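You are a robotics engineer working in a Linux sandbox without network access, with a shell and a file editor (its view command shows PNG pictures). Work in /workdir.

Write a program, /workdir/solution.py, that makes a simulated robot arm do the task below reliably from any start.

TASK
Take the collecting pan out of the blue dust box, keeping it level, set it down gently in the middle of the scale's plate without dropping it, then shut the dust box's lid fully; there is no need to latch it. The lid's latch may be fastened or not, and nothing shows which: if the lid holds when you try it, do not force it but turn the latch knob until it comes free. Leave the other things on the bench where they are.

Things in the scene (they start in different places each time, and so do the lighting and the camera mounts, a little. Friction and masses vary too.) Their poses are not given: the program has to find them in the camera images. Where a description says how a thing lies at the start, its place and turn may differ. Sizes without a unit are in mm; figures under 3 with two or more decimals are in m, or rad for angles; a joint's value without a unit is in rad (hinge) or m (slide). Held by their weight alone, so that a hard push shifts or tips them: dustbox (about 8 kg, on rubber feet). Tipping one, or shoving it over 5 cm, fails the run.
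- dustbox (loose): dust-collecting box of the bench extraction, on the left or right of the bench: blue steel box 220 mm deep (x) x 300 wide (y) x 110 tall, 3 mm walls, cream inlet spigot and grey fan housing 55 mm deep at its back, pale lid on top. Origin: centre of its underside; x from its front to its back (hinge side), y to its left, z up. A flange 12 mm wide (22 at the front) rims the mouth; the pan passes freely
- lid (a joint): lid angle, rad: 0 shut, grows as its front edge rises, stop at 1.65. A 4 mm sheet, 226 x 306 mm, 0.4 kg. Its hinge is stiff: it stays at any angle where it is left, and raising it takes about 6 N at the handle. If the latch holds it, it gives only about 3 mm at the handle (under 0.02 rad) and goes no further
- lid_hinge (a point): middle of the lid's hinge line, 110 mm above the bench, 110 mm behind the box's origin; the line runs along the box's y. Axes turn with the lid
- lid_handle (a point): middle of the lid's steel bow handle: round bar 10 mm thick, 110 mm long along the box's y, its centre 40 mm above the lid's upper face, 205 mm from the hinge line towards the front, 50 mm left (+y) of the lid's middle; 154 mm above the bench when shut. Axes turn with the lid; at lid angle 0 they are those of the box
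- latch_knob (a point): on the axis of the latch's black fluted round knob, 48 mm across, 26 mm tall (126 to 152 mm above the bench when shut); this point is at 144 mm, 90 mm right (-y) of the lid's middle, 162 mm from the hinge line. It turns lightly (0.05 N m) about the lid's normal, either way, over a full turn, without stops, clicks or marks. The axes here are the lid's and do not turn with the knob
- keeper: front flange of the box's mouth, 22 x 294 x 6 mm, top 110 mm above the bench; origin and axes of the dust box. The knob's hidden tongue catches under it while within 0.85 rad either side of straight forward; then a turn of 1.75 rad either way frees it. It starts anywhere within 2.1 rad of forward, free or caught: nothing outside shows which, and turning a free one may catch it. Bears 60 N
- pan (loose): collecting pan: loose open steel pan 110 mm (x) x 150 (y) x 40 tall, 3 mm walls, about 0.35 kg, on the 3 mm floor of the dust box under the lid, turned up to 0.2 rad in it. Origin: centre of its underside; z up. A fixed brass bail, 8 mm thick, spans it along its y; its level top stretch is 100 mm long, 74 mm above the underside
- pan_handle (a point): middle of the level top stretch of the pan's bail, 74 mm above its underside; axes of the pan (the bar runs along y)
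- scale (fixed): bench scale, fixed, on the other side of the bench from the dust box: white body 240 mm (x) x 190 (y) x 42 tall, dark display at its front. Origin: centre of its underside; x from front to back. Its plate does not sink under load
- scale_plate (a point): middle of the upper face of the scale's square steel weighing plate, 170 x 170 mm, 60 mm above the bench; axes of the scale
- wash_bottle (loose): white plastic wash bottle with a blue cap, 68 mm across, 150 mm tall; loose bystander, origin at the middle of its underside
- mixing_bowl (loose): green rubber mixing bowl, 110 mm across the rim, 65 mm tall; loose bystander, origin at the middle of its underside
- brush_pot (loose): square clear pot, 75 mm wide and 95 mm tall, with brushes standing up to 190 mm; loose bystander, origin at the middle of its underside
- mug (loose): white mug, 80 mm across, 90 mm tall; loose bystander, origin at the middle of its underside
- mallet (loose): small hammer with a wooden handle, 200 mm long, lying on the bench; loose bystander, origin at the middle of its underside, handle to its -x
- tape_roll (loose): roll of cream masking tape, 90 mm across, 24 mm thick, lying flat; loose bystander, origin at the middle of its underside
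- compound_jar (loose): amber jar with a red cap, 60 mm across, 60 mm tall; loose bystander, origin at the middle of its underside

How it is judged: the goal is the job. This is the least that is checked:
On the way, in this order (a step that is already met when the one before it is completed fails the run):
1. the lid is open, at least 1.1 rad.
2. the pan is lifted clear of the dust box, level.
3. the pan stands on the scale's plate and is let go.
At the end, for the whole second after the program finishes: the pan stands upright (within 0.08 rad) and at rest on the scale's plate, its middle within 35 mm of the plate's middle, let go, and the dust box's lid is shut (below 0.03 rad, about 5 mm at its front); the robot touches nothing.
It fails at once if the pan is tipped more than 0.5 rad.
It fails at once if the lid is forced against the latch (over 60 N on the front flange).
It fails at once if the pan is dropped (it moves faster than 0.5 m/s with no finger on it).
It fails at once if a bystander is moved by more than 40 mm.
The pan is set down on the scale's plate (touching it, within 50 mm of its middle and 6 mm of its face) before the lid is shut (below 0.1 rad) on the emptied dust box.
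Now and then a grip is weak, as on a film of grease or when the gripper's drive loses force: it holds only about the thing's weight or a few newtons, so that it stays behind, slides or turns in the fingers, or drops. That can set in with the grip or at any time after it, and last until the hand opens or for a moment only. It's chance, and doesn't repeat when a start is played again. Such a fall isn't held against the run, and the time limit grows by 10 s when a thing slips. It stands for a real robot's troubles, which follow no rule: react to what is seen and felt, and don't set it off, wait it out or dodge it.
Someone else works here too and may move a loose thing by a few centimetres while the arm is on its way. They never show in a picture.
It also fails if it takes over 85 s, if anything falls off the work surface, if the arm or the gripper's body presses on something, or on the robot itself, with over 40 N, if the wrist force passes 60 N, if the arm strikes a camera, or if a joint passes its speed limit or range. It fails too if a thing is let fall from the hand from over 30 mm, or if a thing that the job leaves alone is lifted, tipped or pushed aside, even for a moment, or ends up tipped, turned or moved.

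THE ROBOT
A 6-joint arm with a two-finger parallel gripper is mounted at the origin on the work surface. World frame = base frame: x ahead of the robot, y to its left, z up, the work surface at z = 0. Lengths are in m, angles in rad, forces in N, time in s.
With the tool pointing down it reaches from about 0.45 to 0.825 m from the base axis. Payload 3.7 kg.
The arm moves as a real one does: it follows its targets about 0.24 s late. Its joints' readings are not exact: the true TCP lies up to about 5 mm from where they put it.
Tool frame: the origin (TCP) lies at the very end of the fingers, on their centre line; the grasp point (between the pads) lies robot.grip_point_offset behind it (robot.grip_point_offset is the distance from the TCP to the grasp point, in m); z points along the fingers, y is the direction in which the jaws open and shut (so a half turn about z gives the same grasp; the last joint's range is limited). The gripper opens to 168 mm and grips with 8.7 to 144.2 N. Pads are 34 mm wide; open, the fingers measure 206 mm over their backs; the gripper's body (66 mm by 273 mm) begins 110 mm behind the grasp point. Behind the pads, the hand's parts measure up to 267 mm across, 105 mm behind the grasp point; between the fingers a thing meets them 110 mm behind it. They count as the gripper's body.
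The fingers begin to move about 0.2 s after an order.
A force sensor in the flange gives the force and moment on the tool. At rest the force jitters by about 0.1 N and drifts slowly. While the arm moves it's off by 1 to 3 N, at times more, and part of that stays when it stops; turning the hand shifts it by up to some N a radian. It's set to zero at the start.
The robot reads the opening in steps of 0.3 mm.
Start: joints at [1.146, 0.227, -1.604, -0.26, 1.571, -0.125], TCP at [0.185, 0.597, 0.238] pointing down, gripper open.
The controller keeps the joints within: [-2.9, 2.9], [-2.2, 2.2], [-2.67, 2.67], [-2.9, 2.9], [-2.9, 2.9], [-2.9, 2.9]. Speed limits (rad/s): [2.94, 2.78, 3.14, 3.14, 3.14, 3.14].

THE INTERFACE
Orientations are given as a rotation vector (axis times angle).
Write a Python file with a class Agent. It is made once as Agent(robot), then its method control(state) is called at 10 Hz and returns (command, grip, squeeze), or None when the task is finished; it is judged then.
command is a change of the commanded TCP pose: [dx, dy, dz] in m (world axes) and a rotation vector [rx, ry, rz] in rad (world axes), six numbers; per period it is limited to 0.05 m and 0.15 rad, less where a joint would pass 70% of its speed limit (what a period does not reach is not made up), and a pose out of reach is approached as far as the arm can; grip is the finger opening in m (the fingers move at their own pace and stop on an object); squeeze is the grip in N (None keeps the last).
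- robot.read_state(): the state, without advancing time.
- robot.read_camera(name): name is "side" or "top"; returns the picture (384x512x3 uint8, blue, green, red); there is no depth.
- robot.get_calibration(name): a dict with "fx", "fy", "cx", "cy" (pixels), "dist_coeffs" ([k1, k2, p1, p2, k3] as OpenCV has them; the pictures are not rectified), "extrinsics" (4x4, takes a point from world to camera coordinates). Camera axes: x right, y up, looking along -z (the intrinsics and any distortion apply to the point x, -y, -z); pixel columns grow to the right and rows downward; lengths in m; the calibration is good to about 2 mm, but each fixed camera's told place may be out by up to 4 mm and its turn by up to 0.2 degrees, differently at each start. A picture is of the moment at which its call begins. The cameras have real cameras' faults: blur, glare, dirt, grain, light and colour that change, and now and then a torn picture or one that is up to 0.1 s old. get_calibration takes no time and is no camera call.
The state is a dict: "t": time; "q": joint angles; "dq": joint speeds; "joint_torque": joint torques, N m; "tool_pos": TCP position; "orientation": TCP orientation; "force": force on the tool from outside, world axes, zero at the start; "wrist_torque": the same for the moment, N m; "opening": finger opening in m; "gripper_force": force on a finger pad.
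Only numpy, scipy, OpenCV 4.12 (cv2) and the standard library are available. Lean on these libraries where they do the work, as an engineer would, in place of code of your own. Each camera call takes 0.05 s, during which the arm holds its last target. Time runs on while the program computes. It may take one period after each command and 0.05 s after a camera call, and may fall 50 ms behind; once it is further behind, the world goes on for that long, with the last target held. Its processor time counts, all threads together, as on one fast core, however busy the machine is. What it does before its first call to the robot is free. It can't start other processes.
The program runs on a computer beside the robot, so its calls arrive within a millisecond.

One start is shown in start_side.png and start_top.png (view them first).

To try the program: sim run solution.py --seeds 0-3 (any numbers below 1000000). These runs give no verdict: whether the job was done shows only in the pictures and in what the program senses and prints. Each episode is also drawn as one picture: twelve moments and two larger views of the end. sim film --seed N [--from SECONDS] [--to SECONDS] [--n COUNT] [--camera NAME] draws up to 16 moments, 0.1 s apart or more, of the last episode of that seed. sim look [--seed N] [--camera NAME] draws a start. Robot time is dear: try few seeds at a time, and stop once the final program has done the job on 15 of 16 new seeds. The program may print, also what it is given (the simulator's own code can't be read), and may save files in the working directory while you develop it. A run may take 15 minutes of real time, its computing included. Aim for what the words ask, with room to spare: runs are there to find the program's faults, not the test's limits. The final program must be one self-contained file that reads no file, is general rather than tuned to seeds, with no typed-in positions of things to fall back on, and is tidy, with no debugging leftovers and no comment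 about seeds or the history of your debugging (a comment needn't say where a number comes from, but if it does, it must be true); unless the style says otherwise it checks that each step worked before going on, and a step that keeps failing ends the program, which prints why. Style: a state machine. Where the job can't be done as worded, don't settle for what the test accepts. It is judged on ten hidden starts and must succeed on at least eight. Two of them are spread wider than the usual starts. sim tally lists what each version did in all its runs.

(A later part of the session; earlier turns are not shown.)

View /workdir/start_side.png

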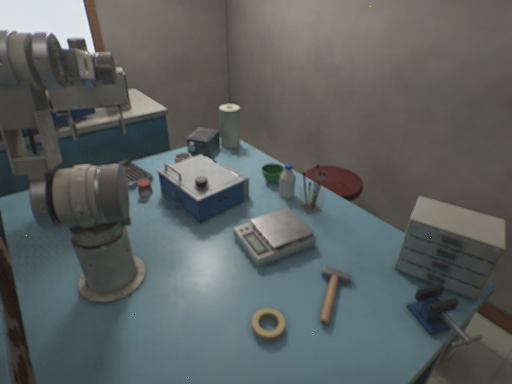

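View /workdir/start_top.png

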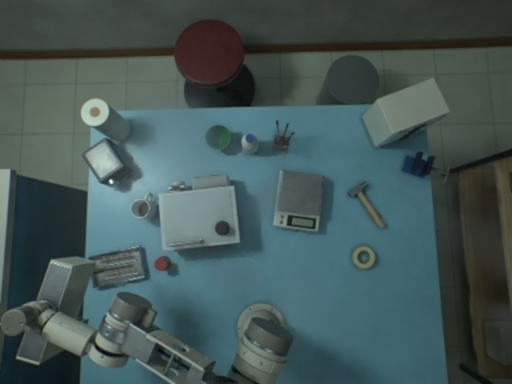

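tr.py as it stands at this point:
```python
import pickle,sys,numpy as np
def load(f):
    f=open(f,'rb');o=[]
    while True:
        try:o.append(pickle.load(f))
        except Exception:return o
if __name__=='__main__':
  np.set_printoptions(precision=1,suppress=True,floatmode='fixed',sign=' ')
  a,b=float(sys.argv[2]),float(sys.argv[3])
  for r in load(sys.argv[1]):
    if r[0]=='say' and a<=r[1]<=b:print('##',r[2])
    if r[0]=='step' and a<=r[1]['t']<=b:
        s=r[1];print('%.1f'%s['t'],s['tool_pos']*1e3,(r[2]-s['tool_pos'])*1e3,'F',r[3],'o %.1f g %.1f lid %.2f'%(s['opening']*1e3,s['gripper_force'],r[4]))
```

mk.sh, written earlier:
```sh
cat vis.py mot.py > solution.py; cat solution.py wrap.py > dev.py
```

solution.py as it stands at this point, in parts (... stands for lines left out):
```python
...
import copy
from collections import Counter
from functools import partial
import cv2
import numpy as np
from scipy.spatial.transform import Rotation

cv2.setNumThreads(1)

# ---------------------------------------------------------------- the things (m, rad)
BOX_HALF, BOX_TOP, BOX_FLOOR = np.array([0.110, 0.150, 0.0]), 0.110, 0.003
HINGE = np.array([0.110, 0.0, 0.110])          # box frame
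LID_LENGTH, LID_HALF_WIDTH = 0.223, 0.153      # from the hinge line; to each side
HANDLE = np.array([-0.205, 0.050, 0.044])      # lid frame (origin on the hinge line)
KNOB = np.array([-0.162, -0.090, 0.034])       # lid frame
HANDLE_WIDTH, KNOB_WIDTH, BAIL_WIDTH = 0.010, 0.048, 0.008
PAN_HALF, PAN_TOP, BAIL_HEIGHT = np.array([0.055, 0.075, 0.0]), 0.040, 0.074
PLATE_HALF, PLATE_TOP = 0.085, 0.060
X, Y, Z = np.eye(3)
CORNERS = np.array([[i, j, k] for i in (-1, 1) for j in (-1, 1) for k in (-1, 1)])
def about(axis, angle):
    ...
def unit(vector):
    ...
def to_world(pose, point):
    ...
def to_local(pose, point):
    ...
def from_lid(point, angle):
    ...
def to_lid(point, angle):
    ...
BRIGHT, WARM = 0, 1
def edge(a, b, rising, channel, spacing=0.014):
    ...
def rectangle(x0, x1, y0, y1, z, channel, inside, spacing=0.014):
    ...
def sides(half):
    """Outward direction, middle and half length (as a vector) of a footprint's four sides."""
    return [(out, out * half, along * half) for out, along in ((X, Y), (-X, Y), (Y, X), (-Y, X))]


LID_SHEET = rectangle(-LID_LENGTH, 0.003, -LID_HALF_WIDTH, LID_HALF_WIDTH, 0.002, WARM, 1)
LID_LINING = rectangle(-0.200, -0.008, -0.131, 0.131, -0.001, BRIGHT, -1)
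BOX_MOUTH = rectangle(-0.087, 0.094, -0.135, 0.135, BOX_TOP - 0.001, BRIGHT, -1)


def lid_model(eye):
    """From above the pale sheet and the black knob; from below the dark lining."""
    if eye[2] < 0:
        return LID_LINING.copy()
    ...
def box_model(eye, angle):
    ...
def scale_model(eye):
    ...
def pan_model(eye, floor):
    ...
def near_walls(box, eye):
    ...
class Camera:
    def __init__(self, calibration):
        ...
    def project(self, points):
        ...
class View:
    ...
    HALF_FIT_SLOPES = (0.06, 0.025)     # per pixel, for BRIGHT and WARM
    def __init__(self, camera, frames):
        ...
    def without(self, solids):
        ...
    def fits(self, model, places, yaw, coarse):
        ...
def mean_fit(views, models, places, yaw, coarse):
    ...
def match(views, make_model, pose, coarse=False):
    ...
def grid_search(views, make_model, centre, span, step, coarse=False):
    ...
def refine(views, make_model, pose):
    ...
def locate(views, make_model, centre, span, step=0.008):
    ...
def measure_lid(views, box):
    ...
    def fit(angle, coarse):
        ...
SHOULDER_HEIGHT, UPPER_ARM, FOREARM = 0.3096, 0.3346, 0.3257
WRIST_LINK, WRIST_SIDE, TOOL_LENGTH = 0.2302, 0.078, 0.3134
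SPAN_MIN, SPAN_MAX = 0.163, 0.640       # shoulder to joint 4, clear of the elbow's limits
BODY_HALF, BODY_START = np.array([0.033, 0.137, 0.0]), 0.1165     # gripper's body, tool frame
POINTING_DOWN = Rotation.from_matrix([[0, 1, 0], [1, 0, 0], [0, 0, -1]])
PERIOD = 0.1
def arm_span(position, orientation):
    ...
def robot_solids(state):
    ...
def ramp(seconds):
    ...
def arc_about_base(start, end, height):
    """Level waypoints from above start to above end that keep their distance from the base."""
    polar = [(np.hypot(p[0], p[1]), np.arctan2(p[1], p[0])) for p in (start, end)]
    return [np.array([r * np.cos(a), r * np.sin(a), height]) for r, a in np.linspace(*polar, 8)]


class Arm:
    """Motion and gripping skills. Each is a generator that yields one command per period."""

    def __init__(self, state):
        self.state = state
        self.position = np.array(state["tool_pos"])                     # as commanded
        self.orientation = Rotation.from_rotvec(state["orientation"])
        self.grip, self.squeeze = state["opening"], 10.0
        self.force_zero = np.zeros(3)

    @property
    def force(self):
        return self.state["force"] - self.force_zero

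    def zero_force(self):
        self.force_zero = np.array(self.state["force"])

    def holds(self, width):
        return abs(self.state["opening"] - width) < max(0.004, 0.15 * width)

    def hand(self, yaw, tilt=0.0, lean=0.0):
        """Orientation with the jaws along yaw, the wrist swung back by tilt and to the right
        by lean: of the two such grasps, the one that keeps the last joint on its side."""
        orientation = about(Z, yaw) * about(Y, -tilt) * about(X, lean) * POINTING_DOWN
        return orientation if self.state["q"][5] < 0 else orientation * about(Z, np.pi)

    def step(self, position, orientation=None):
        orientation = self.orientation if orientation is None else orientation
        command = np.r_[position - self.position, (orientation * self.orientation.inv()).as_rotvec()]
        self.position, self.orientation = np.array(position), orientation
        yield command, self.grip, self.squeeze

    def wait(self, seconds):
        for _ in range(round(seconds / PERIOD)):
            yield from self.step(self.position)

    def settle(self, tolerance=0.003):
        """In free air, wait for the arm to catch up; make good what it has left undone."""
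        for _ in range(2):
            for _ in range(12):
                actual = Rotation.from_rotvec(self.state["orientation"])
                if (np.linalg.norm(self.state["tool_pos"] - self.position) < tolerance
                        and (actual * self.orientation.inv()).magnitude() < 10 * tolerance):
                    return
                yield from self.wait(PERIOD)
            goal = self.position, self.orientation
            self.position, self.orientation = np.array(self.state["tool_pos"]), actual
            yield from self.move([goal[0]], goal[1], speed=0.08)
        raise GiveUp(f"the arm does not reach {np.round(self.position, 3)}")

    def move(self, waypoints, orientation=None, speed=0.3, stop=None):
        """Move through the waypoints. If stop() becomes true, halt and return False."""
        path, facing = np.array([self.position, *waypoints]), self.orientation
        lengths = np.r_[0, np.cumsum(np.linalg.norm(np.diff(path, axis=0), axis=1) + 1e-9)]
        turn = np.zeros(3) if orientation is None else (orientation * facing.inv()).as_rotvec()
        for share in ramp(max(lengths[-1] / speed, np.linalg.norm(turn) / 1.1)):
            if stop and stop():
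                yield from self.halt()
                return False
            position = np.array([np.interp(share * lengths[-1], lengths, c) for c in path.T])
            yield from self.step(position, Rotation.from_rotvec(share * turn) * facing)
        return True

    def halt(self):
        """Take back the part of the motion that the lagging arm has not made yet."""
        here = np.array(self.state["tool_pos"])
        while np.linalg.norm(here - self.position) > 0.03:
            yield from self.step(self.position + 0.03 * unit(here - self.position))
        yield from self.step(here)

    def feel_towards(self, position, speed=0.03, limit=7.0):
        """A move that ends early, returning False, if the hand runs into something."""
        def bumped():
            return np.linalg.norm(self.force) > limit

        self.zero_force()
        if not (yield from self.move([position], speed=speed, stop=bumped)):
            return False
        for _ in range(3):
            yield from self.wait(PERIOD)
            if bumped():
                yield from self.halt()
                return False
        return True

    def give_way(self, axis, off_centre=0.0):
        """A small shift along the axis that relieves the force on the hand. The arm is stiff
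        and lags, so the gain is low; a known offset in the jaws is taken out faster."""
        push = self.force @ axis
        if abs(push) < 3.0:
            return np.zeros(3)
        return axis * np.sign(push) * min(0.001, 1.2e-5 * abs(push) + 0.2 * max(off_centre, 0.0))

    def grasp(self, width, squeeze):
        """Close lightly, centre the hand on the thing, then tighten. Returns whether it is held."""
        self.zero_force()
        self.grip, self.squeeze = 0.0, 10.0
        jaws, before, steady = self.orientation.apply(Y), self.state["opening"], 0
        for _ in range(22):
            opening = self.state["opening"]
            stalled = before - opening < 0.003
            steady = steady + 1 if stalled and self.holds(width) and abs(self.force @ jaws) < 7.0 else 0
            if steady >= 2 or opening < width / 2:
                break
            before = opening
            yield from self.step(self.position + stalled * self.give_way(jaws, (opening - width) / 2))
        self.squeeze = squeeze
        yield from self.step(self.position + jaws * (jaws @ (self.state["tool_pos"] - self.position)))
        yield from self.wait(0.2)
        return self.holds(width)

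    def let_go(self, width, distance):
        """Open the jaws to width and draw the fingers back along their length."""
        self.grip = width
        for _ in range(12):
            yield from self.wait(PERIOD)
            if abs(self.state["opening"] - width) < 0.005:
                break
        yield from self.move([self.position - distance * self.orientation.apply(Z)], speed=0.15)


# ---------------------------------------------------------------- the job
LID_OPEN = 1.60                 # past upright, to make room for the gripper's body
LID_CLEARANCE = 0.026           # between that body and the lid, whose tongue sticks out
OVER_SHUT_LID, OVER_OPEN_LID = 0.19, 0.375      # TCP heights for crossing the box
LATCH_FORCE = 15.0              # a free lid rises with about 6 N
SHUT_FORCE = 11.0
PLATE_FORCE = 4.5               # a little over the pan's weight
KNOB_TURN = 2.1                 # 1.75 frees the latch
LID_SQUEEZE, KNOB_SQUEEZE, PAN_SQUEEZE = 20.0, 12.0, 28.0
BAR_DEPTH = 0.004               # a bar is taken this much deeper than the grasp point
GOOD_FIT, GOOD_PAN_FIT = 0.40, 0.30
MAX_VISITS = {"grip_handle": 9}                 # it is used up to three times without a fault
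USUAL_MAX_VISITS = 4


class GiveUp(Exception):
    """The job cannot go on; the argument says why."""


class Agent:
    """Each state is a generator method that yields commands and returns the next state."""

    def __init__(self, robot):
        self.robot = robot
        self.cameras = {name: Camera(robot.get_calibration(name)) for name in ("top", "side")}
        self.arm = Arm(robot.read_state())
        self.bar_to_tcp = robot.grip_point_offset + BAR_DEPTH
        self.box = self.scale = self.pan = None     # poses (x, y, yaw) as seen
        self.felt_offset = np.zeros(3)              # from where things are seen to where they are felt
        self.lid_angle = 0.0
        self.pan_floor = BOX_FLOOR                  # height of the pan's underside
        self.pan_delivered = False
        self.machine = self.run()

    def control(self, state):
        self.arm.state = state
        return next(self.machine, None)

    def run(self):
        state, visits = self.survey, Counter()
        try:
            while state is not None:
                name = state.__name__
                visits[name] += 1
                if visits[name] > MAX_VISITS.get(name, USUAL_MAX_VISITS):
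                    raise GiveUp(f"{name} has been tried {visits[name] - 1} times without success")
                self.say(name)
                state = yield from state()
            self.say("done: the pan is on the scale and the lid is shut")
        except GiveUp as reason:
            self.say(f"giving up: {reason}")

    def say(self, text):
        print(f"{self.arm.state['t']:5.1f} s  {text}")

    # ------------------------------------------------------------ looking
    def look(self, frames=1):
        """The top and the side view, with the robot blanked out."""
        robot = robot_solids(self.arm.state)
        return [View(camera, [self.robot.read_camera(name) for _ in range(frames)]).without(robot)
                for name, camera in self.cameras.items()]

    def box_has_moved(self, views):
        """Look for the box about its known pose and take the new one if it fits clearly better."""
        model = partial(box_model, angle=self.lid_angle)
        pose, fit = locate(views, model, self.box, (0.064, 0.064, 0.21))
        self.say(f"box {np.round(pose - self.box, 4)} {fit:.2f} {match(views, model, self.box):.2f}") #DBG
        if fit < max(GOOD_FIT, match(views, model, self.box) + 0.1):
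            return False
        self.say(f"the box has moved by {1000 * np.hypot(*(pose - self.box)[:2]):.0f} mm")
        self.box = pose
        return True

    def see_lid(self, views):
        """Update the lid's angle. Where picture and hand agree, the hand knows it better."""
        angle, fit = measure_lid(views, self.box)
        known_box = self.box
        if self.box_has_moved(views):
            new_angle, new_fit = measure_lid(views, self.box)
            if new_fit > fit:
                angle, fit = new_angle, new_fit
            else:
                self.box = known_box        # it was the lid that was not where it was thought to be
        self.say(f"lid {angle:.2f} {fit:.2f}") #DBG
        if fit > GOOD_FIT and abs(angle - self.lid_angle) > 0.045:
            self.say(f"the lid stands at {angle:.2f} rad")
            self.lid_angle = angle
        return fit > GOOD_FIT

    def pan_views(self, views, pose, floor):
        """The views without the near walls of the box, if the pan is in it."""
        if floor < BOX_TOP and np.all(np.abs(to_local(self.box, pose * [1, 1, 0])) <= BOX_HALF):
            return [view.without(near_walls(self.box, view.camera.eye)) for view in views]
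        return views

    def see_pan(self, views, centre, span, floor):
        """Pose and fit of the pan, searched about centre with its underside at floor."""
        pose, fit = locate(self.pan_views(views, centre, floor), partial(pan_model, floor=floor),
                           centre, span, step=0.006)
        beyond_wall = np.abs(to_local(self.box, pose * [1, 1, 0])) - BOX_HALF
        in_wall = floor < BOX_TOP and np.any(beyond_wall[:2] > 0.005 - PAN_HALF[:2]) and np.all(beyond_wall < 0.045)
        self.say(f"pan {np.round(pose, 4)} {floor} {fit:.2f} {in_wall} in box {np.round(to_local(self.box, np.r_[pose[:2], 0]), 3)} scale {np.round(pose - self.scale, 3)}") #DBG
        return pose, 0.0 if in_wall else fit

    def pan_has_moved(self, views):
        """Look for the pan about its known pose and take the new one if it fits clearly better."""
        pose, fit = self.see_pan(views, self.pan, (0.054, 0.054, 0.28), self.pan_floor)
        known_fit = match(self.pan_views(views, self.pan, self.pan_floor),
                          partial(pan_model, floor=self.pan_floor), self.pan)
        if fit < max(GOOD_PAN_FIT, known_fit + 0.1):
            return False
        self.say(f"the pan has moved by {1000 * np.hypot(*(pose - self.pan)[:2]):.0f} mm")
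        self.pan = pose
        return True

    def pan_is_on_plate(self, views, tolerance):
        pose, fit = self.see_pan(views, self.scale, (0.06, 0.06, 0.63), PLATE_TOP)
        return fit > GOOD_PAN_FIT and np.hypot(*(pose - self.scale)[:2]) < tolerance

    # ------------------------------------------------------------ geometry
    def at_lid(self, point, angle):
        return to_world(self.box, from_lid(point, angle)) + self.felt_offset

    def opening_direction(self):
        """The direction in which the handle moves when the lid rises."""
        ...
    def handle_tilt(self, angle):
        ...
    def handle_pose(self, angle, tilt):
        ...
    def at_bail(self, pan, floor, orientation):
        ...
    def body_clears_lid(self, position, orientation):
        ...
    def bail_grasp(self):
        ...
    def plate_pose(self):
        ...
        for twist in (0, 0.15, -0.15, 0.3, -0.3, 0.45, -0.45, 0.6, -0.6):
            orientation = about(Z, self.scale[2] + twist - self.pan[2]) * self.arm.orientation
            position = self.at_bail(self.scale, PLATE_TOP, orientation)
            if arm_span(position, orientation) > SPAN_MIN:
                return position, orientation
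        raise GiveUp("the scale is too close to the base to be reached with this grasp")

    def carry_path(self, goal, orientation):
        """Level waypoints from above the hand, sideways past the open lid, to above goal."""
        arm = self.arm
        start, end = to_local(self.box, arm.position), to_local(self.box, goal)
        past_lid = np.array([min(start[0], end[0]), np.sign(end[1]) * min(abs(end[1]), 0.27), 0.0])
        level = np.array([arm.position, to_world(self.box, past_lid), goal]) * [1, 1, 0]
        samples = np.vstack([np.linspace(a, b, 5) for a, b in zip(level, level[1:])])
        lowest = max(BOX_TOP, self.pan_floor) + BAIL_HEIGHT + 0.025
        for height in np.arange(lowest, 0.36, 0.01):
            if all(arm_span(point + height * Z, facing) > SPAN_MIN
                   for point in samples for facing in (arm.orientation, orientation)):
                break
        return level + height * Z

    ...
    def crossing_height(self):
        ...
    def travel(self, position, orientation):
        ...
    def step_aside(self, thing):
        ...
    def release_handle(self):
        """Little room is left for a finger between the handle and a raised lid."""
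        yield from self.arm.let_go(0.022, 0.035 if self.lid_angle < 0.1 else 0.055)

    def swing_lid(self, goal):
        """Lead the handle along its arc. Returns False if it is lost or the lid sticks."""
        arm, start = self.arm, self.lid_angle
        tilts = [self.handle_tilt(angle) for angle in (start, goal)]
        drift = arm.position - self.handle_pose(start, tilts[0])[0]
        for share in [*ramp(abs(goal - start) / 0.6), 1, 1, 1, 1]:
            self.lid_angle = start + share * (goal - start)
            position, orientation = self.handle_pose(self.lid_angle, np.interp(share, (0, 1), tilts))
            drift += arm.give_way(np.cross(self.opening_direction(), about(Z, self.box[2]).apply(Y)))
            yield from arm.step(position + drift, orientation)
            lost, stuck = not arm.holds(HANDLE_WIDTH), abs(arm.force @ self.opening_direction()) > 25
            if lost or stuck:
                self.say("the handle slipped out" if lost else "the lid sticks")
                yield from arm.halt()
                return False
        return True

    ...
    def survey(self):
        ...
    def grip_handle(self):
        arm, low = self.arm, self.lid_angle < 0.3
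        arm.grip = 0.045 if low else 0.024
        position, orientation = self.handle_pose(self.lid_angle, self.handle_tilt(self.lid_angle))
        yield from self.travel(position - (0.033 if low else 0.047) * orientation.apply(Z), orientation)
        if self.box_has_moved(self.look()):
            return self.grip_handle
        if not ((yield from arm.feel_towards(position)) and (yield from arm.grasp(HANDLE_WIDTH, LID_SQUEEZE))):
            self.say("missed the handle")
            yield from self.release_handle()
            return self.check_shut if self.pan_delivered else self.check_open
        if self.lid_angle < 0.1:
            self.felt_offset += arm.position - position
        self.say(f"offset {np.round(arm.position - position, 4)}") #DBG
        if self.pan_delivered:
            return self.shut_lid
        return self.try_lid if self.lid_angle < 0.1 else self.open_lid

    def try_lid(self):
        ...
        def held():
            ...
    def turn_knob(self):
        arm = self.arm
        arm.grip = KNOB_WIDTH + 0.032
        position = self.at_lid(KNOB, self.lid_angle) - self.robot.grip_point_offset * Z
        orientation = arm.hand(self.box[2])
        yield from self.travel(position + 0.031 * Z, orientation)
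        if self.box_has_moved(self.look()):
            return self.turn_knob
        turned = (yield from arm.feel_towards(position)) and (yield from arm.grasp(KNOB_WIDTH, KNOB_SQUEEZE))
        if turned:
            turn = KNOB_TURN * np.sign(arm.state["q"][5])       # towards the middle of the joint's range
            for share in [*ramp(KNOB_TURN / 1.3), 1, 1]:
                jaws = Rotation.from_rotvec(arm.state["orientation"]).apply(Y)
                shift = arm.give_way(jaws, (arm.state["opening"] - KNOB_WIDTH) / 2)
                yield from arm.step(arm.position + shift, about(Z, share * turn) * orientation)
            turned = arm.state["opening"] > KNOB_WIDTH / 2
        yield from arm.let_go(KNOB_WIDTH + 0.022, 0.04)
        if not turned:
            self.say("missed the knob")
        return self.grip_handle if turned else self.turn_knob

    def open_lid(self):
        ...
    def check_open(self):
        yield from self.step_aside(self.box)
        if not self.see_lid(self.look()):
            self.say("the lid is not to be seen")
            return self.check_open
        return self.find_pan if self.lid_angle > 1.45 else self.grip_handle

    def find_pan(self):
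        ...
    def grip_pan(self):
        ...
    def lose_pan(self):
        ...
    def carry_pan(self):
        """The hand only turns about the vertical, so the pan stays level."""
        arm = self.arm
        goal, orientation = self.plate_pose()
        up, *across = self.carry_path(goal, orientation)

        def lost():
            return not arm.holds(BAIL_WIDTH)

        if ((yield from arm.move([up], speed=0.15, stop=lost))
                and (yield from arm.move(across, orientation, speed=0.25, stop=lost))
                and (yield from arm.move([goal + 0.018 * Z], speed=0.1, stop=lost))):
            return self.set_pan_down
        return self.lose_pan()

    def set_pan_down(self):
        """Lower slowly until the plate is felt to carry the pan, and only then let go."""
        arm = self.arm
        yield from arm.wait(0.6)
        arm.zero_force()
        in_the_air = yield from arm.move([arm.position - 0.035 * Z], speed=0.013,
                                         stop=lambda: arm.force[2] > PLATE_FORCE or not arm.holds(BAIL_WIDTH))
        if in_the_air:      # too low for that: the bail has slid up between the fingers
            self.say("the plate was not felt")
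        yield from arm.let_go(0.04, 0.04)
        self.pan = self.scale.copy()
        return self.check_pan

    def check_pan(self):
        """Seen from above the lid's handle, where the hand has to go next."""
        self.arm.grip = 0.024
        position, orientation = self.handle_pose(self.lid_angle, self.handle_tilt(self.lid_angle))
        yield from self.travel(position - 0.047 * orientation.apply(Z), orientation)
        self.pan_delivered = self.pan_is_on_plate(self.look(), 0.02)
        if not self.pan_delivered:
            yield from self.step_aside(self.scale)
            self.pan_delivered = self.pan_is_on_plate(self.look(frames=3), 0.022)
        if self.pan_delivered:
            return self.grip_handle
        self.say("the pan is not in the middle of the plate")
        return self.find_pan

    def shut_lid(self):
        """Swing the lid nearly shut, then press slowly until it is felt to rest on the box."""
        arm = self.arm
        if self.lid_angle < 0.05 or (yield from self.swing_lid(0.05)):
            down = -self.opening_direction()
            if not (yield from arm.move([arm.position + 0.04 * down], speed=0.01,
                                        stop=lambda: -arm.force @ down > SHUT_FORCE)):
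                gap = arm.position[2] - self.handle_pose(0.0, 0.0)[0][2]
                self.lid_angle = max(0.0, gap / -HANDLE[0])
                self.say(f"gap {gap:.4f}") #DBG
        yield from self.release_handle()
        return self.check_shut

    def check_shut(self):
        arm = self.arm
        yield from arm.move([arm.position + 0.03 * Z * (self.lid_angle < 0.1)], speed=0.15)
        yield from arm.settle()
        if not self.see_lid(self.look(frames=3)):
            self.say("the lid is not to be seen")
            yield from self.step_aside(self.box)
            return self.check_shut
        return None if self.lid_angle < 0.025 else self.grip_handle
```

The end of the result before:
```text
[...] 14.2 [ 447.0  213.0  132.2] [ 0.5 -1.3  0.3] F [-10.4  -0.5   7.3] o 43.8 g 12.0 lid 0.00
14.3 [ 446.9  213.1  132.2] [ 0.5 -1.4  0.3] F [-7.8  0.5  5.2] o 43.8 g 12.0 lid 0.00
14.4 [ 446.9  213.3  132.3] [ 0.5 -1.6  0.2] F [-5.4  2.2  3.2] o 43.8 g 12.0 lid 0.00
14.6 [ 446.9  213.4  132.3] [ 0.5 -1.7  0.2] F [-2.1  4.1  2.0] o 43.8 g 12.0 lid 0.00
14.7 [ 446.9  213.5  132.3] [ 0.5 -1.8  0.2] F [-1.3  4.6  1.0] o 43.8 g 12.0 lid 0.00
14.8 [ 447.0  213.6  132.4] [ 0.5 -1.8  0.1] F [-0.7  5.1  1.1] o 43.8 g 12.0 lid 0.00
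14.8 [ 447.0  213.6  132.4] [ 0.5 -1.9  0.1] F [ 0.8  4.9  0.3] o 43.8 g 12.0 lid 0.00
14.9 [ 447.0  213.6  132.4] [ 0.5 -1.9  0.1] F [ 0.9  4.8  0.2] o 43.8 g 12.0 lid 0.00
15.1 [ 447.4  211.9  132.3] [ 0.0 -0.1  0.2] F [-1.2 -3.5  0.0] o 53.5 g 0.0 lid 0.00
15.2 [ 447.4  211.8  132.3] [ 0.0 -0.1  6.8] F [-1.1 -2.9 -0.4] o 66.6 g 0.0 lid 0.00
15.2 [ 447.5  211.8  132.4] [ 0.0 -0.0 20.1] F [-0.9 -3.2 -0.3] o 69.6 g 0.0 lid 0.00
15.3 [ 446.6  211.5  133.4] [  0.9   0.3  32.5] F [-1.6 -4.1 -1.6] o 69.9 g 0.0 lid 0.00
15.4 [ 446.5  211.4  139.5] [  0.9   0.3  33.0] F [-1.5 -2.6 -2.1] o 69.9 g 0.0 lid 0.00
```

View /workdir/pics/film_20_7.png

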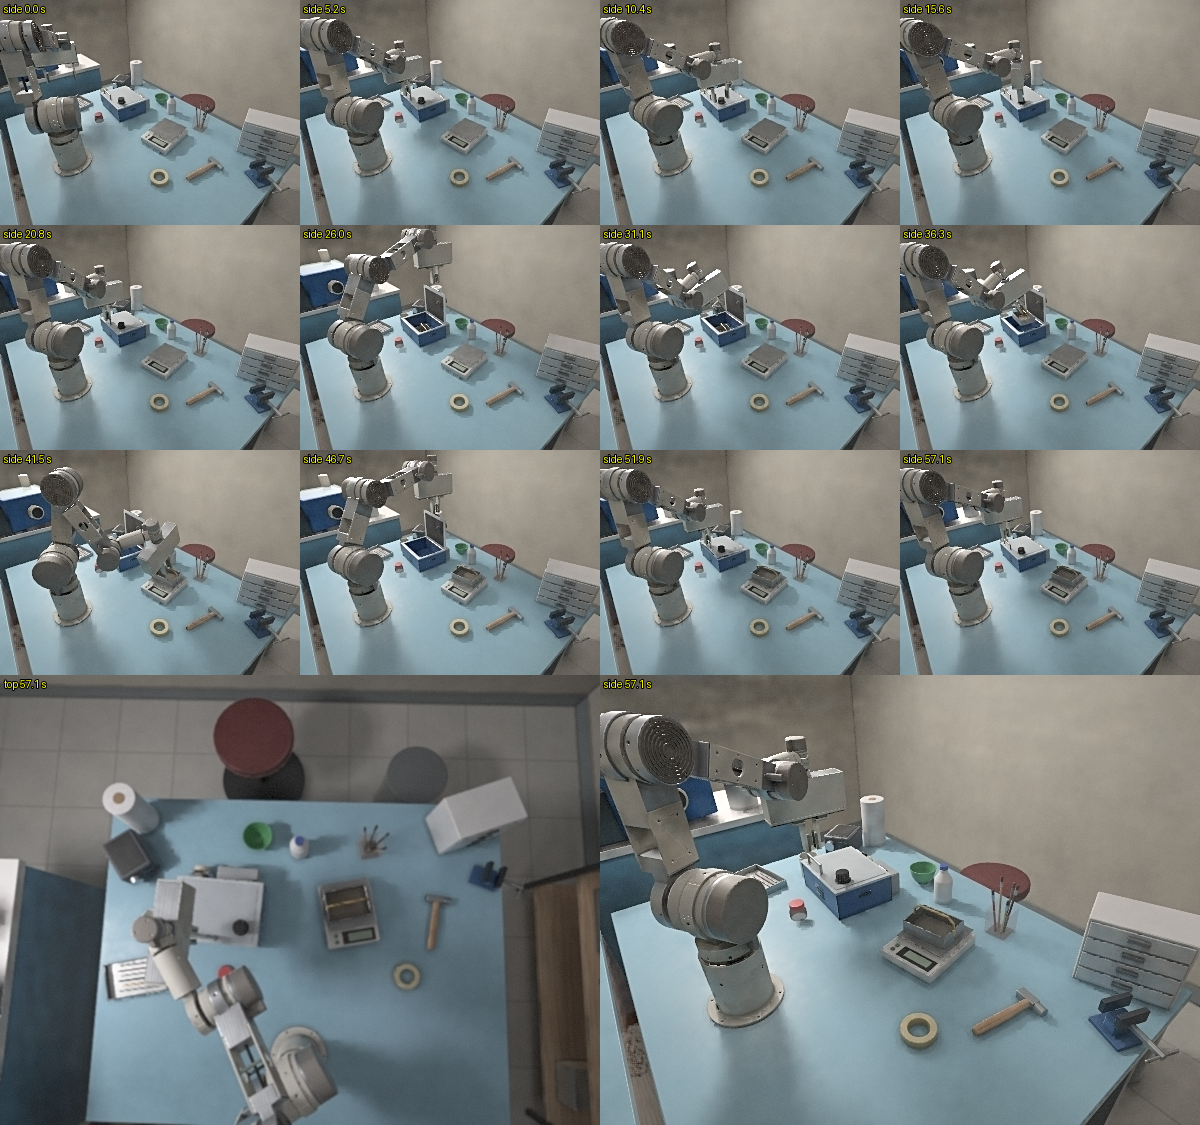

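```bash
cd /workdir; python3 tr.py d/r12834.pk 9.1 12.6;python3 tr.py d/r7004.pk 21.8 25
```

```text
9.1 [ 392.3 -224.7  147.2] [ 0.7 -0.5  3.0] F [  9.3  -8.0 -10.2] o 9.4 g 20.0 lid 0.00
## open_lid
9.2 [ 392.5 -224.8  148.0] [ 2.4 -0.7  8.2] F [  9.5  -7.7 -10.1] o 9.4 g 20.0 lid 0.09
9.3 [ 392.7 -224.8  148.7] [ 6.4 -1.1 19.2] F [ 11.6  -8.4 -10.9] o 9.4 g 20.0 lid 0.15
9.4 [ 393.2 -224.8  150.6] [10.7 -1.7 28.7] F [ 11.4  -9.9 -12.3] o 9.4 g 20.0 lid 0.21
9.5 [ 394.7 -224.9  155.8] [14.7 -2.3 34.7] F [  6.7  -7.5 -11.2] o 9.4 g 20.0 lid 0.26
9.6 [ 397.3 -225.2  164.0] [18.0 -2.7 37.3] F [-2.6 -1.7 -6.7] o 9.4 g 20.0 lid 0.32
9.7 [ 401.0 -225.7  173.7] [20.9 -3.0 38.2] F [-12.4   3.7  -2.8] o 9.4 g 20.0 lid 0.38
9.8 [ 405.7 -226.2  184.1] [23.3 -3.3 37.9] F [-13.7   6.0  -1.1] o 9.4 g 20.0 lid 0.44
9.9 [ 411.8 -226.9  195.5] [24.9 -3.5 36.3] F [-14.8   8.1  -0.4] o 9.4 g 20.0 lid 0.50
10.0 [ 418.5 -227.7  206.5] [26.5 -3.8 34.6] F [-13.7   9.7  -0.1] o 9.4 g 20.0 lid 0.56
10.1 [ 425.6 -228.4  216.8] [28.2 -4.1 32.9] F [-12.7   9.1   1.1] o 9.4 g 20.0 lid 0.62
10.2 [ 433.2 -229.3  226.8] [29.8 -4.4 31.2] F [-14.1   9.9   3.1] o 9.4 g 20.0 lid 0.68
10.3 [ 441.5 -230.2  236.3] [31.3 -4.6 29.3] F [-13.1  10.0   3.7] o 9.4 g 20.0 lid 0.74
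10.4 [ 450.3 -231.1  245.4] [32.7 -4.9 27.3] F [-13.3  10.5   4.9] o 9.4 g 20.0 lid 0.80
10.5 [ 459.5 -232.2  254.2] [34.0 -5.0 25.0] F [-22.4  16.5  17.5] o 9.4 g 20.0 lid 0.86
10.6 [ 469.6 -233.4  262.9] [34.8 -5.2 22.3] F [-22.9  17.3  22.2] o 9.4 g 20.0 lid 0.92
10.7 [ 480.1 -234.6  270.9] [35.5 -5.4 19.6] F [-19.8  15.1  20.3] o 9.4 g 20.1 lid 0.98
10.8 [ 490.7 -236.0  277.9] [36.4 -5.3 17.1] F [-17.3  13.4  18.6] o 9.4 g 20.0 lid 1.04
10.9 [ 501.5 -237.4  284.1] [37.3 -5.3 14.8] F [-13.4  10.6  15.2] o 9.4 g 20.0 lid 1.10
11.0 [ 512.6 -238.8  289.5] [38.2 -5.4 12.5] F [-11.7   9.5  14.5] o 9.4 g 20.0 lid 1.15
11.1 [ 524.1 -240.2  294.3] [38.8 -5.5 10.0] F [-12.2  10.2  17.1] o 9.4 g 20.0 lid 1.21
11.2 [ 536.2 -241.6  298.9] [39.0 -5.6  7.2] F [-10.5  11.0  18.6] o 9.4 g 20.0 lid 1.27
11.3 [ 547.9 -242.9  301.7] [39.6 -5.8  5.1] F [-7.7  7.5 10.1] o 9.4 g 20.0 lid 1.33
11.4 [ 559.8 -244.2  303.9] [40.1 -5.9  3.0] F [-6.3  7.2  7.8] o 9.4 g 20.0 lid 1.39
11.5 [ 571.8 -245.6  305.3] [40.4 -6.0  0.9] F [-6.1  6.7  7.5] o 9.4 g 20.0 lid 1.45
11.6 [ 584.1 -247.1  306.2] [40.4 -6.0 -1.5] F [-5.2  5.6  7.6] o 9.4 g 20.0 lid 1.51
11.7 [ 596.4 -248.5  306.4] [40.3 -6.0 -3.9] F [-3.5  5.0  6.2] o 9.4 g 20.0 lid 1.57
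11.8 [ 608.7 -250.0  305.9] [34.0 -5.3 -4.7] F [-4.1  5.1  5.1] o 9.4 g 20.0 lid 1.60
11.9 [ 620.9 -251.5  304.7] [21.8 -3.8 -3.4] F [-2.7  4.7  5.2] o 9.4 g 20.0 lid 1.60
12.0 [ 631.5 -252.7  302.7] [11.2 -2.6 -1.3] F [-1.1  4.4  6.5] o 9.4 g 20.0 lid 1.60
12.1 [ 638.2 -253.4  301.1] [ 4.5 -1.8  0.3] F [-0.8  3.9  8.2] o 9.4 g 20.0 lid 1.60
12.2 [ 640.9 -253.7  300.5] [ 1.9 -1.5  1.0] F [-2.4  3.6  5.1] o 9.4 g 20.0 lid 1.60
12.3 [ 641.7 -253.9  300.4] [ 1.0 -1.4  1.1] F [-3.6  4.4  1.9] o 9.4 g 20.0 lid 1.60
12.4 [ 641.9 -253.9  300.4] [ 0.8 -1.3  1.1] F [-4.6  5.3 -0.9] o 9.4 g 20.0 lid 1.60
12.5 [ 642.1 -254.0  300.3] [ 0.7 -1.3  1.1] F [-4.2  5.4 -1.3] o 9.4 g 20.0 lid 1.60
21.9 [ 415.5  353.7  148.4] [ 6.7 -0.4 19.5] F [ 14.1   5.0 -10.6] o 9.4 g 20.0 lid 0.15
21.9 [ 415.9  353.6  150.2] [11.1 -0.7 29.0] F [ 13.8   6.7 -12.0] o 9.4 g 20.0 lid 0.21
22.1 [ 417.4  353.5  155.4] [15.0 -0.9 35.0] F [  9.9   5.0 -10.2] o 9.4 g 20.0 lid 0.26
22.1 [ 420.1  353.3  163.7] [18.4 -1.1 37.5] F [ 0.8  1.2 -8.1] o 9.4 g 20.0 lid 0.32
22.2 [ 423.8  353.1  173.6] [21.4 -1.4 38.2] F [-7.4 -2.8 -3.6] o 9.4 g 20.0 lid 0.38
22.4 [ 428.3  352.9  183.9] [24.1 -1.7 38.1] F [-15.0  -5.4   0.2] o 9.4 g 20.0 lid 0.44
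22.4 [ 434.0  352.6  194.6] [26.0 -1.9 37.1] F [-14.0  -7.9  -0.1] o 9.4 g 20.0 lid 0.50
22.6 [ 440.8  352.2  205.6] [27.6 -2.0 35.3] F [-14.7  -8.3   1.7] o 9.4 g 20.0 lid 0.56
22.6 [ 448.1  351.7  216.6] [29.1 -2.0 33.1] F [-14.3  -9.0   2.4] o 9.4 g 19.9 lid 0.62
22.8 [ 455.9  351.2  226.6] [30.7 -2.1 31.3] F [-14.8  -9.6   3.0] o 9.4 g 19.9 lid 0.68
22.9 [ 464.2  350.6  236.2] [32.2 -2.2 29.4] F [-15.0  -9.2   4.4] o 9.4 g 20.0 lid 0.74
22.9 [ 473.1  350.0  245.2] [33.5 -2.2 27.4] F [-15.5 -10.5   5.8] o 9.4 g 19.9 lid 0.80
23.1 [ 482.5  349.4  253.9] [34.8 -2.3 25.2] F [-16.8 -11.3   7.5] o 9.4 g 19.9 lid 0.86
23.1 [ 492.3  348.8  262.3] [35.8 -2.5 22.6] F [-21.1 -13.5  15.7] o 9.7 g 19.9 lid 0.92
23.2 [ 502.8  348.1  270.4] [36.6 -2.5 19.8] F [-21.4 -15.2  19.9] o 9.7 g 19.9 lid 0.98
23.4 [ 513.7  347.4  277.7] [37.2 -2.6 17.1] F [-18.4 -13.8  18.2] o 9.7 g 20.0 lid 1.04
23.4 [ 524.8  346.9  284.1] [38.0 -2.8 14.5] F [-16.4 -10.5  16.6] o 9.4 g 20.0 lid 1.10
23.6 [ 536.1  346.3  289.6] [38.7 -3.0 12.0] F [-12.7  -8.0  14.7] o 9.4 g 20.0 lid 1.15
23.6 [ 547.7  345.7  294.5] [39.4 -3.2  9.5] F [-12.0  -8.9  16.2] o 9.4 g 20.1 lid 1.21
23.8 [ 559.7  345.0  299.0] [39.7 -3.3  6.7] F [-10.9  -9.1  18.9] o 9.4 g 20.1 lid 1.27
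23.9 [ 571.6  344.1  302.1] [40.2 -3.2  4.5] F [-8.1 -5.7 10.9] o 9.4 g 20.0 lid 1.33
23.9 [ 583.6  343.3  304.2] [40.6 -3.2  2.4] F [-7.5 -5.8  9.2] o 9.4 g 20.0 lid 1.39
24.1 [ 595.7  342.5  305.7] [40.9 -3.3  0.3] F [-6.3 -4.4 10.0] o 9.4 g 20.0 lid 1.45
24.1 [ 608.0  341.8  306.6] [40.9 -3.3 -2.1] F [-5.4 -4.1  7.4] o 9.4 g 20.0 lid 1.51
24.2 [ 620.3  341.1  306.8] [40.8 -3.4 -4.5] F [-5.2 -3.4  7.6] o 9.4 g 20.0 lid 1.57
24.4 [ 632.7  340.3  306.3] [34.5 -3.1 -5.3] F [-4.2 -3.1  7.1] o 9.4 g 20.0 lid 1.60
24.4 [ 645.0  339.6  305.0] [22.2 -2.3 -3.9] F [-4.6 -2.5  5.6] o 9.4 g 20.0 lid 1.60
24.6 [ 655.7  338.9  302.9] [11.5 -1.6 -1.8] F [-1.8 -1.0  9.4] o 9.4 g 20.0 lid 1.60
24.6 [ 662.4  338.5  301.4] [ 4.8 -1.2 -0.1] F [-1.0 -0.4 10.9] o 9.4 g 20.0 lid 1.60
24.8 [ 665.0  338.3  300.8] [ 2.3 -1.0  0.5] F [-2.4 -1.0  6.7] o 9.4 g 20.0 lid 1.60
24.9 [ 665.8  338.2  300.7] [ 1.5 -1.0  0.7] F [-2.9 -0.9  4.1] o 9.4 g 20.0 lid 1.60
24.9 [ 666.0  338.2  300.7] [ 1.2 -0.9  0.7] F [-3.3 -0.4  1.3] o 9.4 g 20.0 lid 1.60
```

```bash
cd /workdir; cat > ed.py <<'E'
s=open('solution.py').read()
def rep(a,b):
    global s
    assert s.count(a)==1,(s.count(a),a)
    s=s.replace(a,b)
def between(a,b,new):
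    global s
    i=s.index(a);j=s.index(b,i) if b else len(s);s=s[:i]+new+s[j:]
def save(): open('solution.py','w').write(s)
E
python3 - <<'E'
from ed import *
rep("HINGE = np","MOUTH_LOW, MOUTH_HIGH = np.array([-0.087, -0.135]), np.array([0.094, 0.135])   # inside the flange\nHINGE = np")
rep("rectangle(-0.087, 0.094, -0.135, 0.135, BOX_TOP - 0.001, BRIGHT, -1)","rectangle(MOUTH_LOW[0], MOUTH_HIGH[0], MOUTH_LOW[1], MOUTH_HIGH[1], BOX_TOP - 0.001, BRIGHT, -1)")
rep("SHUT_FORCE = 11.0","SHUT_FORCE = 9.0")
rep("LID_SQUEEZE, KNOB_SQUEEZE, PAN_SQUEEZE = 20.0, 12.0, 28.0","LIGHT_SQUEEZE, LID_SQUEEZE, PAN_SQUEEZE = 10.0, 18.0, 28.0")
rep("KNOB_WIDTH, KNOB_SQUEEZE","KNOB_WIDTH, LIGHT_SQUEEZE")
between("    def see_lid(","    def pan_views",'''    def see_lid(self, views):
        """The lid's angle in the pictures, or None if it cannot be made out."""
        angle, fit = measure_lid(views, self.box)
        known_box = self.box
        if self.box_has_moved(views):
            new_angle, new_fit = measure_lid(views, self.box)
            if new_fit > fit:
                angle, fit = new_angle, new_fit
            else:
                self.box = known_box        # it was the lid that was not where it was thought to be
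        self.say(f"lid seen at {angle:.2f} rad" if fit > GOOD_FIT else "the lid is not to be seen")
        return angle if fit > GOOD_FIT else None

    def pan_is_in_box(self, pose, floor):
        return floor < BOX_TOP and np.all(np.abs(to_local(self.box, pose * [1, 1, 0])) <= BOX_HALF)

''')
rep("        if floor < BOX_TOP and np.all(np.abs(to_local(self.box, pose * [1, 1, 0])) <= BOX_HALF):\n","        if self.pan_is_in_box(pose, floor):\n")
between("    def pan_is_on_plate","    # ------------------------------------------------------------ geometry",'''    def pan_off_centre(self, views):
        """How far the pan stands from the middle of the plate, or None if it is not seen there."""
        pose, fit = self.see_pan(views, self.scale, (0.06, 0.06, 0.63), PLATE_TOP)
        return np.hypot(*(pose - self.scale)[:2]) if fit > GOOD_PAN_FIT else None

''')
between("    def carry_path","        past_lid =",'''    def clear_of_flange(self):
        """The level shift that brings the pan well inside the mouth of the box."""
        if not self.pan_is_in_box(self.pan, self.pan_floor):
            return np.zeros(3)
        outline = to_local(self.box, to_world(self.pan, CORNERS * PAN_HALF))[:, :2]
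        shift = (np.maximum(MOUTH_LOW + 0.012 - outline.min(axis=0), 0)
                 + np.minimum(MOUTH_HIGH - 0.012 - outline.max(axis=0), 0))
        return about(Z, self.box[2]).apply([*shift, 0])

    def carry_path(self, foot, goal, orientation):
        """Level waypoints from above foot, sideways past the open lid, to above goal."""
        arm = self.arm
        start, end = to_local(self.box, foot), to_local(self.box, goal)
''')
rep("np.array([arm.position, to_world(self.box, past_lid), goal])","np.array([foot, to_world(self.box, past_lid), goal])")
rep("        up, *across = self.carry_path(goal, orientation)\n","""        raised = arm.position + 0.01 * Z
        foot = raised + self.clear_of_flange()
        up, *across = self.carry_path(foot, goal, orientation)
""")
rep("        if ((yield from arm.move([up], speed=0.15, stop=lost))\n","        if ((yield from arm.move([raised, foot], speed=0.06, stop=lost))\n                and (yield from arm.move([up], speed=0.15, stop=lost))\n")
rep("ramp(abs(goal - start) / 0.6)","ramp(abs(goal - start) / 0.48)")
rep('''        if self.lid_angle < 0.1:
            self.felt_offset += arm.position - position
''','''        if np.linalg.norm(arm.position - position) > 0.006 and self.box_has_moved(self.look()):
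            position = self.handle_pose(self.lid_angle, self.handle_tilt(self.lid_angle))[0]
        if self.lid_angle < 0.1:
            jaws = orientation.apply(Y)
            self.felt_offset += jaws * (jaws @ (arm.position - position))
''')
between('''        if not self.see_lid(self.look()):''',"        return self.find_pan if self.lid_angle",'''        seen = self.see_lid(self.look())
        if seen is None:
            return self.check_open
        if abs(seen - self.lid_angle) > 0.045:      # where they agree, the hand knows it better
            self.lid_angle = seen
''')
rep('''        if in_the_air:      # too low for that: the bail has slid up between the fingers
            self.say("the plate was not felt")
''','''        if not arm.holds(BAIL_WIDTH):
            self.say("the pan slipped out just above the plate")
        elif in_the_air:    # lower than it can be: the bail has slid up between the fingers
            self.say("the plate was not felt")
''')
between("        self.pan_delivered = self.pan_is_on_plate(self.look(), 0.02)","        if self.pan_delivered:\n            return self.grip_handle",'''        off_centre = self.pan_off_centre(self.look())
        if off_centre is None:
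            yield from self.step_aside(self.scale)
            off_centre = self.pan_off_centre(self.look(frames=3))
        self.pan_delivered = off_centre is not None and off_centre < PLACE_TOLERANCE
''')
rep("GOOD_FIT, GOOD_PAN_FIT","PLACE_TOLERANCE = 0.022\nSHUT_ANGLE = 0.025\nGOOD_FIT, GOOD_PAN_FIT")
between("    def shut_lid",None,'''    def shut_lid(self):
        """Swing the lid nearly shut, then press until it is felt to rest on the box. A light
        grip lets the bar slide in the pads before the force can grow large."""
        arm = self.arm
        if self.lid_angle < 0.04 or (yield from self.swing_lid(0.035)):
            arm.squeeze = LIGHT_SQUEEZE
            down = -self.opening_direction()
            self.lid_pressed = not (yield from arm.move([arm.position + 0.04 * down], speed=0.007,
                                                        stop=lambda: -arm.force @ down > SHUT_FORCE))
            self.say(f"gap {arm.position[2] - self.handle_pose(0.0, 0.0)[0][2]:.4f}") #DBG
        yield from self.release_handle()
        return self.check_shut

    def check_shut(self):
        yield from self.arm.settle()
        views = self.look(frames=3)
        seen = self.see_lid(views)
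        if seen is None:
            yield from self.step_aside(self.box)
            return self.check_shut
        pressed, self.lid_pressed, self.lid_angle = self.lid_pressed, False, seen
        if pressed and SHUT_ANGLE < seen < 0.15:
            self.say("the latch's tongue keeps the lid from shutting")
            return self.turn_knob
        if not pressed or seen > SHUT_ANGLE:
            return self.grip_handle
        off_centre = self.pan_off_centre(views)
        if off_centre is not None and off_centre > PLACE_TOLERANCE + 0.006:
            self.say("the pan has been moved from the middle of the plate")
            return self.find_pan
        return None
''')
rep("        self.pan_delivered = False\n","        self.pan_delivered = False\n        self.lid_pressed = False                    # felt to rest on something, yet to be seen\n")
rep("0.022, 0.035 if self.lid_angle < 0.1 else 0.055)","0.022, 0.055)")
save()
E
sh mk.sh; sim run dev.py --seeds 9-14 | grep -v -E "s  (box \[|survey|grip_|try_|check_|find_|open_|carry|set_|shut_)"
```

```text
seed 9: ran (43.69 s, 0.59 s of it while the program computed)
  peaks (forces smoothed over 0.04 s; joint_speed as a share of its limit): {'wrist_N': 22.37, 'joint_speed': 0.4}
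  printed:
    d/r4852.pk
      0.0 s  box at [0.542 0.157 0.065], scale's plate at [ 0.551 -0.184  0.285]
      6.3 s  offset [0.0014 0.0001 0.    ]
     14.7 s  lid seen at 1.61 rad
     15.0 s  pan [ 0.54    0.1569 -0.145 ] 0.003 0.45 False in box [-0.002  0.     0.   ] scale [-0.011  0.34  -0.43 ]
     17.1 s  pan [ 0.5415  0.1579 -0.19  ] 0.003 0.43 False in box [-0.     0.001  0.   ] scale [-0.009  0.342 -0.475]
     18.6 s  pan [ 0.5385  0.1639 -0.095 ] 0.003 0.42 False in box [-0.003  0.007  0.   ] scale [-0.012  0.348 -0.38 ]
     31.6 s  pan [ 0.5525 -0.1831  0.29  ] 0.06 0.54 False in box [-0.012 -0.34   0.   ] scale [0.002 0.001 0.005]
     34.9 s  offset [0. 0. 0.]
     40.9 s  gap -0.0036
     42.0 s  lid seen at 0.00 rad
     42.0 s  pan [ 0.553  -0.1836  0.295 ] 0.06 0.49 False in box [-0.011 -0.34   0.   ] scale [0.002 0.    0.01 ]
     42.0 s  done: the pan is on the scale and the lid is shut
seed 10: ran (45.1 s, 0.8 s of it while the program computed)
  peaks (forces smoothed over 0.04 s; joint_speed as a share of its limit): {'wrist_N': 23.36, 'joint_speed': 0.45}
  printed:
    d/r33422.pk
      0.0 s  box at [ 0.539 -0.277 -0.085], scale's plate at [0.538 0.181 0.215]
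      7.6 s  offset [ 0.0044 -0.0004  0.    ]
     15.7 s  lid seen at 1.61 rad
     16.0 s  pan [ 0.5477 -0.2503 -0.025 ] 0.003 0.53 False in box [0.007 0.028 0.   ] scale [ 0.01  -0.432 -0.24 ]
     18.1 s  pan [ 0.5472 -0.2503  0.    ] 0.003 0.52 False in box [0.006 0.028 0.   ] scale [ 0.009 -0.432 -0.215]
     19.7 s  pan [ 0.5442 -0.2533  0.025 ] 0.003 0.54 False in box [0.003 0.024 0.   ] scale [ 0.006 -0.434 -0.19 ]
     33.3 s  pan [0.5402 0.1802 0.23  ] 0.06 0.52 False in box [-0.037  0.456  0.   ] scale [ 0.002 -0.001  0.015]
     36.6 s  offset [-0.  0.  0.]
     42.3 s  gap -0.0009
     43.4 s  lid seen at 0.00 rad
     43.4 s  pan [0.5397 0.1797 0.225 ] 0.06 0.50 False in box [-0.038  0.455  0.   ] scale [ 0.002 -0.002  0.01 ]
     43.4 s  done: the pan is on the scale and the lid is shut
seed 11: ran (44.77 s, 0.67 s of it while the program computed)
  peaks (forces smoothed over 0.04 s; joint_speed as a share of its limit): {'wrist_N': 22.26, 'joint_speed': 0.47}
  printed:
    d/r10029.pk
      0.0 s  box at [ 0.576 -0.169 -0.115], scale's plate at [ 0.521  0.207 -0.215]
      7.3 s  offset [ 0.0054 -0.0006  0.    ]
     15.5 s  lid seen at 1.62 rad
     15.8 s  pan [ 0.5756 -0.1776 -0.045 ] 0.003 0.51 False in box [ 0.001 -0.009  0.   ] scale [ 0.054 -0.385  0.17 ]
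     18.0 s  pan [ 0.5746 -0.1791 -0.055 ] 0.003 0.53 False in box [ 0.    -0.011  0.   ] scale [ 0.053 -0.387  0.16 ]
     19.5 s  pan [ 0.5741 -0.1816 -0.06  ] 0.003 0.50 False in box [ 0.    -0.013  0.   ] scale [ 0.053 -0.389  0.155]
     32.7 s  pan [ 0.5227  0.2089 -0.225 ] 0.06 0.43 False in box [-0.096  0.369  0.   ] scale [ 0.002  0.002 -0.01 ]
     36.0 s  offset [ 0. -0.  0.]
     41.9 s  gap -0.0022
     43.0 s  lid seen at 0.00 rad
     43.0 s  pan [ 0.5222  0.2084 -0.205 ] 0.06 0.40 False in box [-0.096  0.368  0.   ] scale [0.001 0.001 0.01 ]
     43.0 s  done: the pan is on the scale and the lid is shut
seed 12: ran (43.94 s, 1.04 s of it while the program computed)
  peaks (forces smoothed over 0.04 s; joint_speed as a share of its limit): {'wrist_N': 23.36, 'joint_speed': 0.46}
  printed:
    d/r17379.pk
      0.0 s  box at [ 0.511  0.194 -0.07 ], scale's plate at [ 0.527 -0.166 -0.215]
      6.5 s  offset [ 0.0046 -0.0003  0.    ]
     14.9 s  lid seen at 1.61 rad
     15.3 s  pan [ 0.5131  0.1542 -0.265 ] 0.003 0.51 False in box [ 0.005 -0.04   0.   ] scale [-0.014  0.32  -0.05 ]
     17.5 s  pan [ 0.5161  0.1598 -0.32  ] 0.003 0.48 False in box [ 0.008 -0.034  0.   ] scale [-0.011  0.326 -0.105]
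     19.1 s  pan [ 0.5111  0.1568 -0.24  ] 0.003 0.48 False in box [ 0.003 -0.037  0.   ] scale [-0.016  0.322 -0.025]
     32.1 s  pan [ 0.5296 -0.1638 -0.21  ] 0.06 0.53 False in box [ 0.044 -0.356  0.   ] scale [0.002 0.002 0.005]
     35.5 s  offset [-0.  0.  0.]
     41.2 s  gap -0.0011
     42.3 s  lid seen at 0.00 rad
     42.3 s  pan [ 0.5296 -0.1642 -0.21  ] 0.06 0.53 False in box [ 0.044 -0.356  0.   ] scale [0.002 0.002 0.005]
     42.3 s  done: the pan is on the scale and the lid is shut
seed 13: ran (56.91 s, 0.61 s of it while the program computed)
  peaks (forces smoothed over 0.04 s; joint_speed as a share of its limit): {'wrist_N': 27.14, 'joint_speed': 0.45}
  printed:
    d/r1053.pk
      0.0 s  box at [ 0.53   0.131 -0.06 ], scale's plate at [ 0.553 -0.178 -0.29 ]
      6.4 s  offset [ 0.0018 -0.0001  0.    ]
      7.4 s  the latch holds the lid
      8.3 s  turn_knob
     20.1 s  offset [-0.0006  0.      0.    ]
     28.5 s  lid seen at 1.60 rad
     28.8 s  pan [ 0.5384  0.1142 -0.21  ] 0.003 0.50 False in box [ 0.009 -0.016  0.   ] scale [-0.014  0.292  0.08 ]
     30.9 s  pan [ 0.5374  0.1152 -0.205 ] 0.003 0.48 False in box [ 0.008 -0.016  0.   ] scale [-0.015  0.293  0.085]
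     32.4 s  pan [ 0.5409  0.1192 -0.21  ] 0.003 0.42 False in box [ 0.011 -0.011  0.   ] scale [-0.012  0.297  0.08 ]
     45.1 s  pan [ 0.5524 -0.1773 -0.28  ] 0.06 0.58 False in box [ 0.04  -0.307  0.   ] scale [-0.     0.001  0.01 ]
     48.4 s  offset [-0.  0.  0.]
     54.1 s  gap -0.0019
     55.2 s  lid seen at 0.00 rad
     55.2 s  pan [ 0.5529 -0.1763 -0.285 ] 0.06 0.59 False in box [ 0.041 -0.306  0.   ] scale [0.    0.002 0.005]
     55.2 s  done: the pan is on the scale and the lid is shut
seed 14: ran (43.76 s, 0.56 s of it while the program computed)
  peaks (forces smoothed over 0.04 s; joint_speed as a share of its limit): {'wrist_N': 24.09, 'joint_speed': 0.43}
  printed:
    d/r25945.pk
      0.0 s  box at [0.426 0.288 0.085], scale's plate at [ 0.549 -0.186  0.155]
      6.0 s  offset [0.0055 0.0005 0.    ]
     14.1 s  lid seen at 1.60 rad
     14.4 s  pan [0.4263 0.3073 0.15  ] 0.003 0.52 False in box [0.002 0.019 0.   ] scale [-0.122  0.494 -0.005]
     16.5 s  pan [0.4253 0.3068 0.18  ] 0.003 0.53 False in box [0.001 0.019 0.   ] scale [-0.123  0.493  0.025]
     18.0 s  pan [0.4223 0.3113 0.195 ] 0.003 0.48 False in box [-0.002  0.023  0.   ] scale [-0.126  0.498  0.04 ]
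     32.0 s  pan [ 0.5498 -0.1798  0.18  ] 0.06 0.51 False in box [ 0.083 -0.477  0.   ] scale [0.001 0.007 0.025]
     35.3 s  offset [0. 0. 0.]
     41.0 s  gap -0.0016
     42.1 s  lid seen at 0.00 rad
     42.1 s  pan [ 0.5498 -0.1808  0.16  ] 0.06 0.50 False in box [ 0.083 -0.478  0.   ] scale [0.001 0.006 0.005]
     42.1 s  done: the pan is on the scale and the lid is shut
seed 9 drawn, picture: /workdir/pics/film_26_9.png
seed 10 drawn, picture: /workdir/pics/film_26_10.png
seed 11 drawn, picture: /workdir/pics/film_26_11.png
seed 12 drawn, picture: /workdir/pics/film_26_12.png
seed 13 drawn, picture: /workdir/pics/film_26_13.png
seed 14 drawn, picture: /workdir/pics/film_26_14.png
6 run
```

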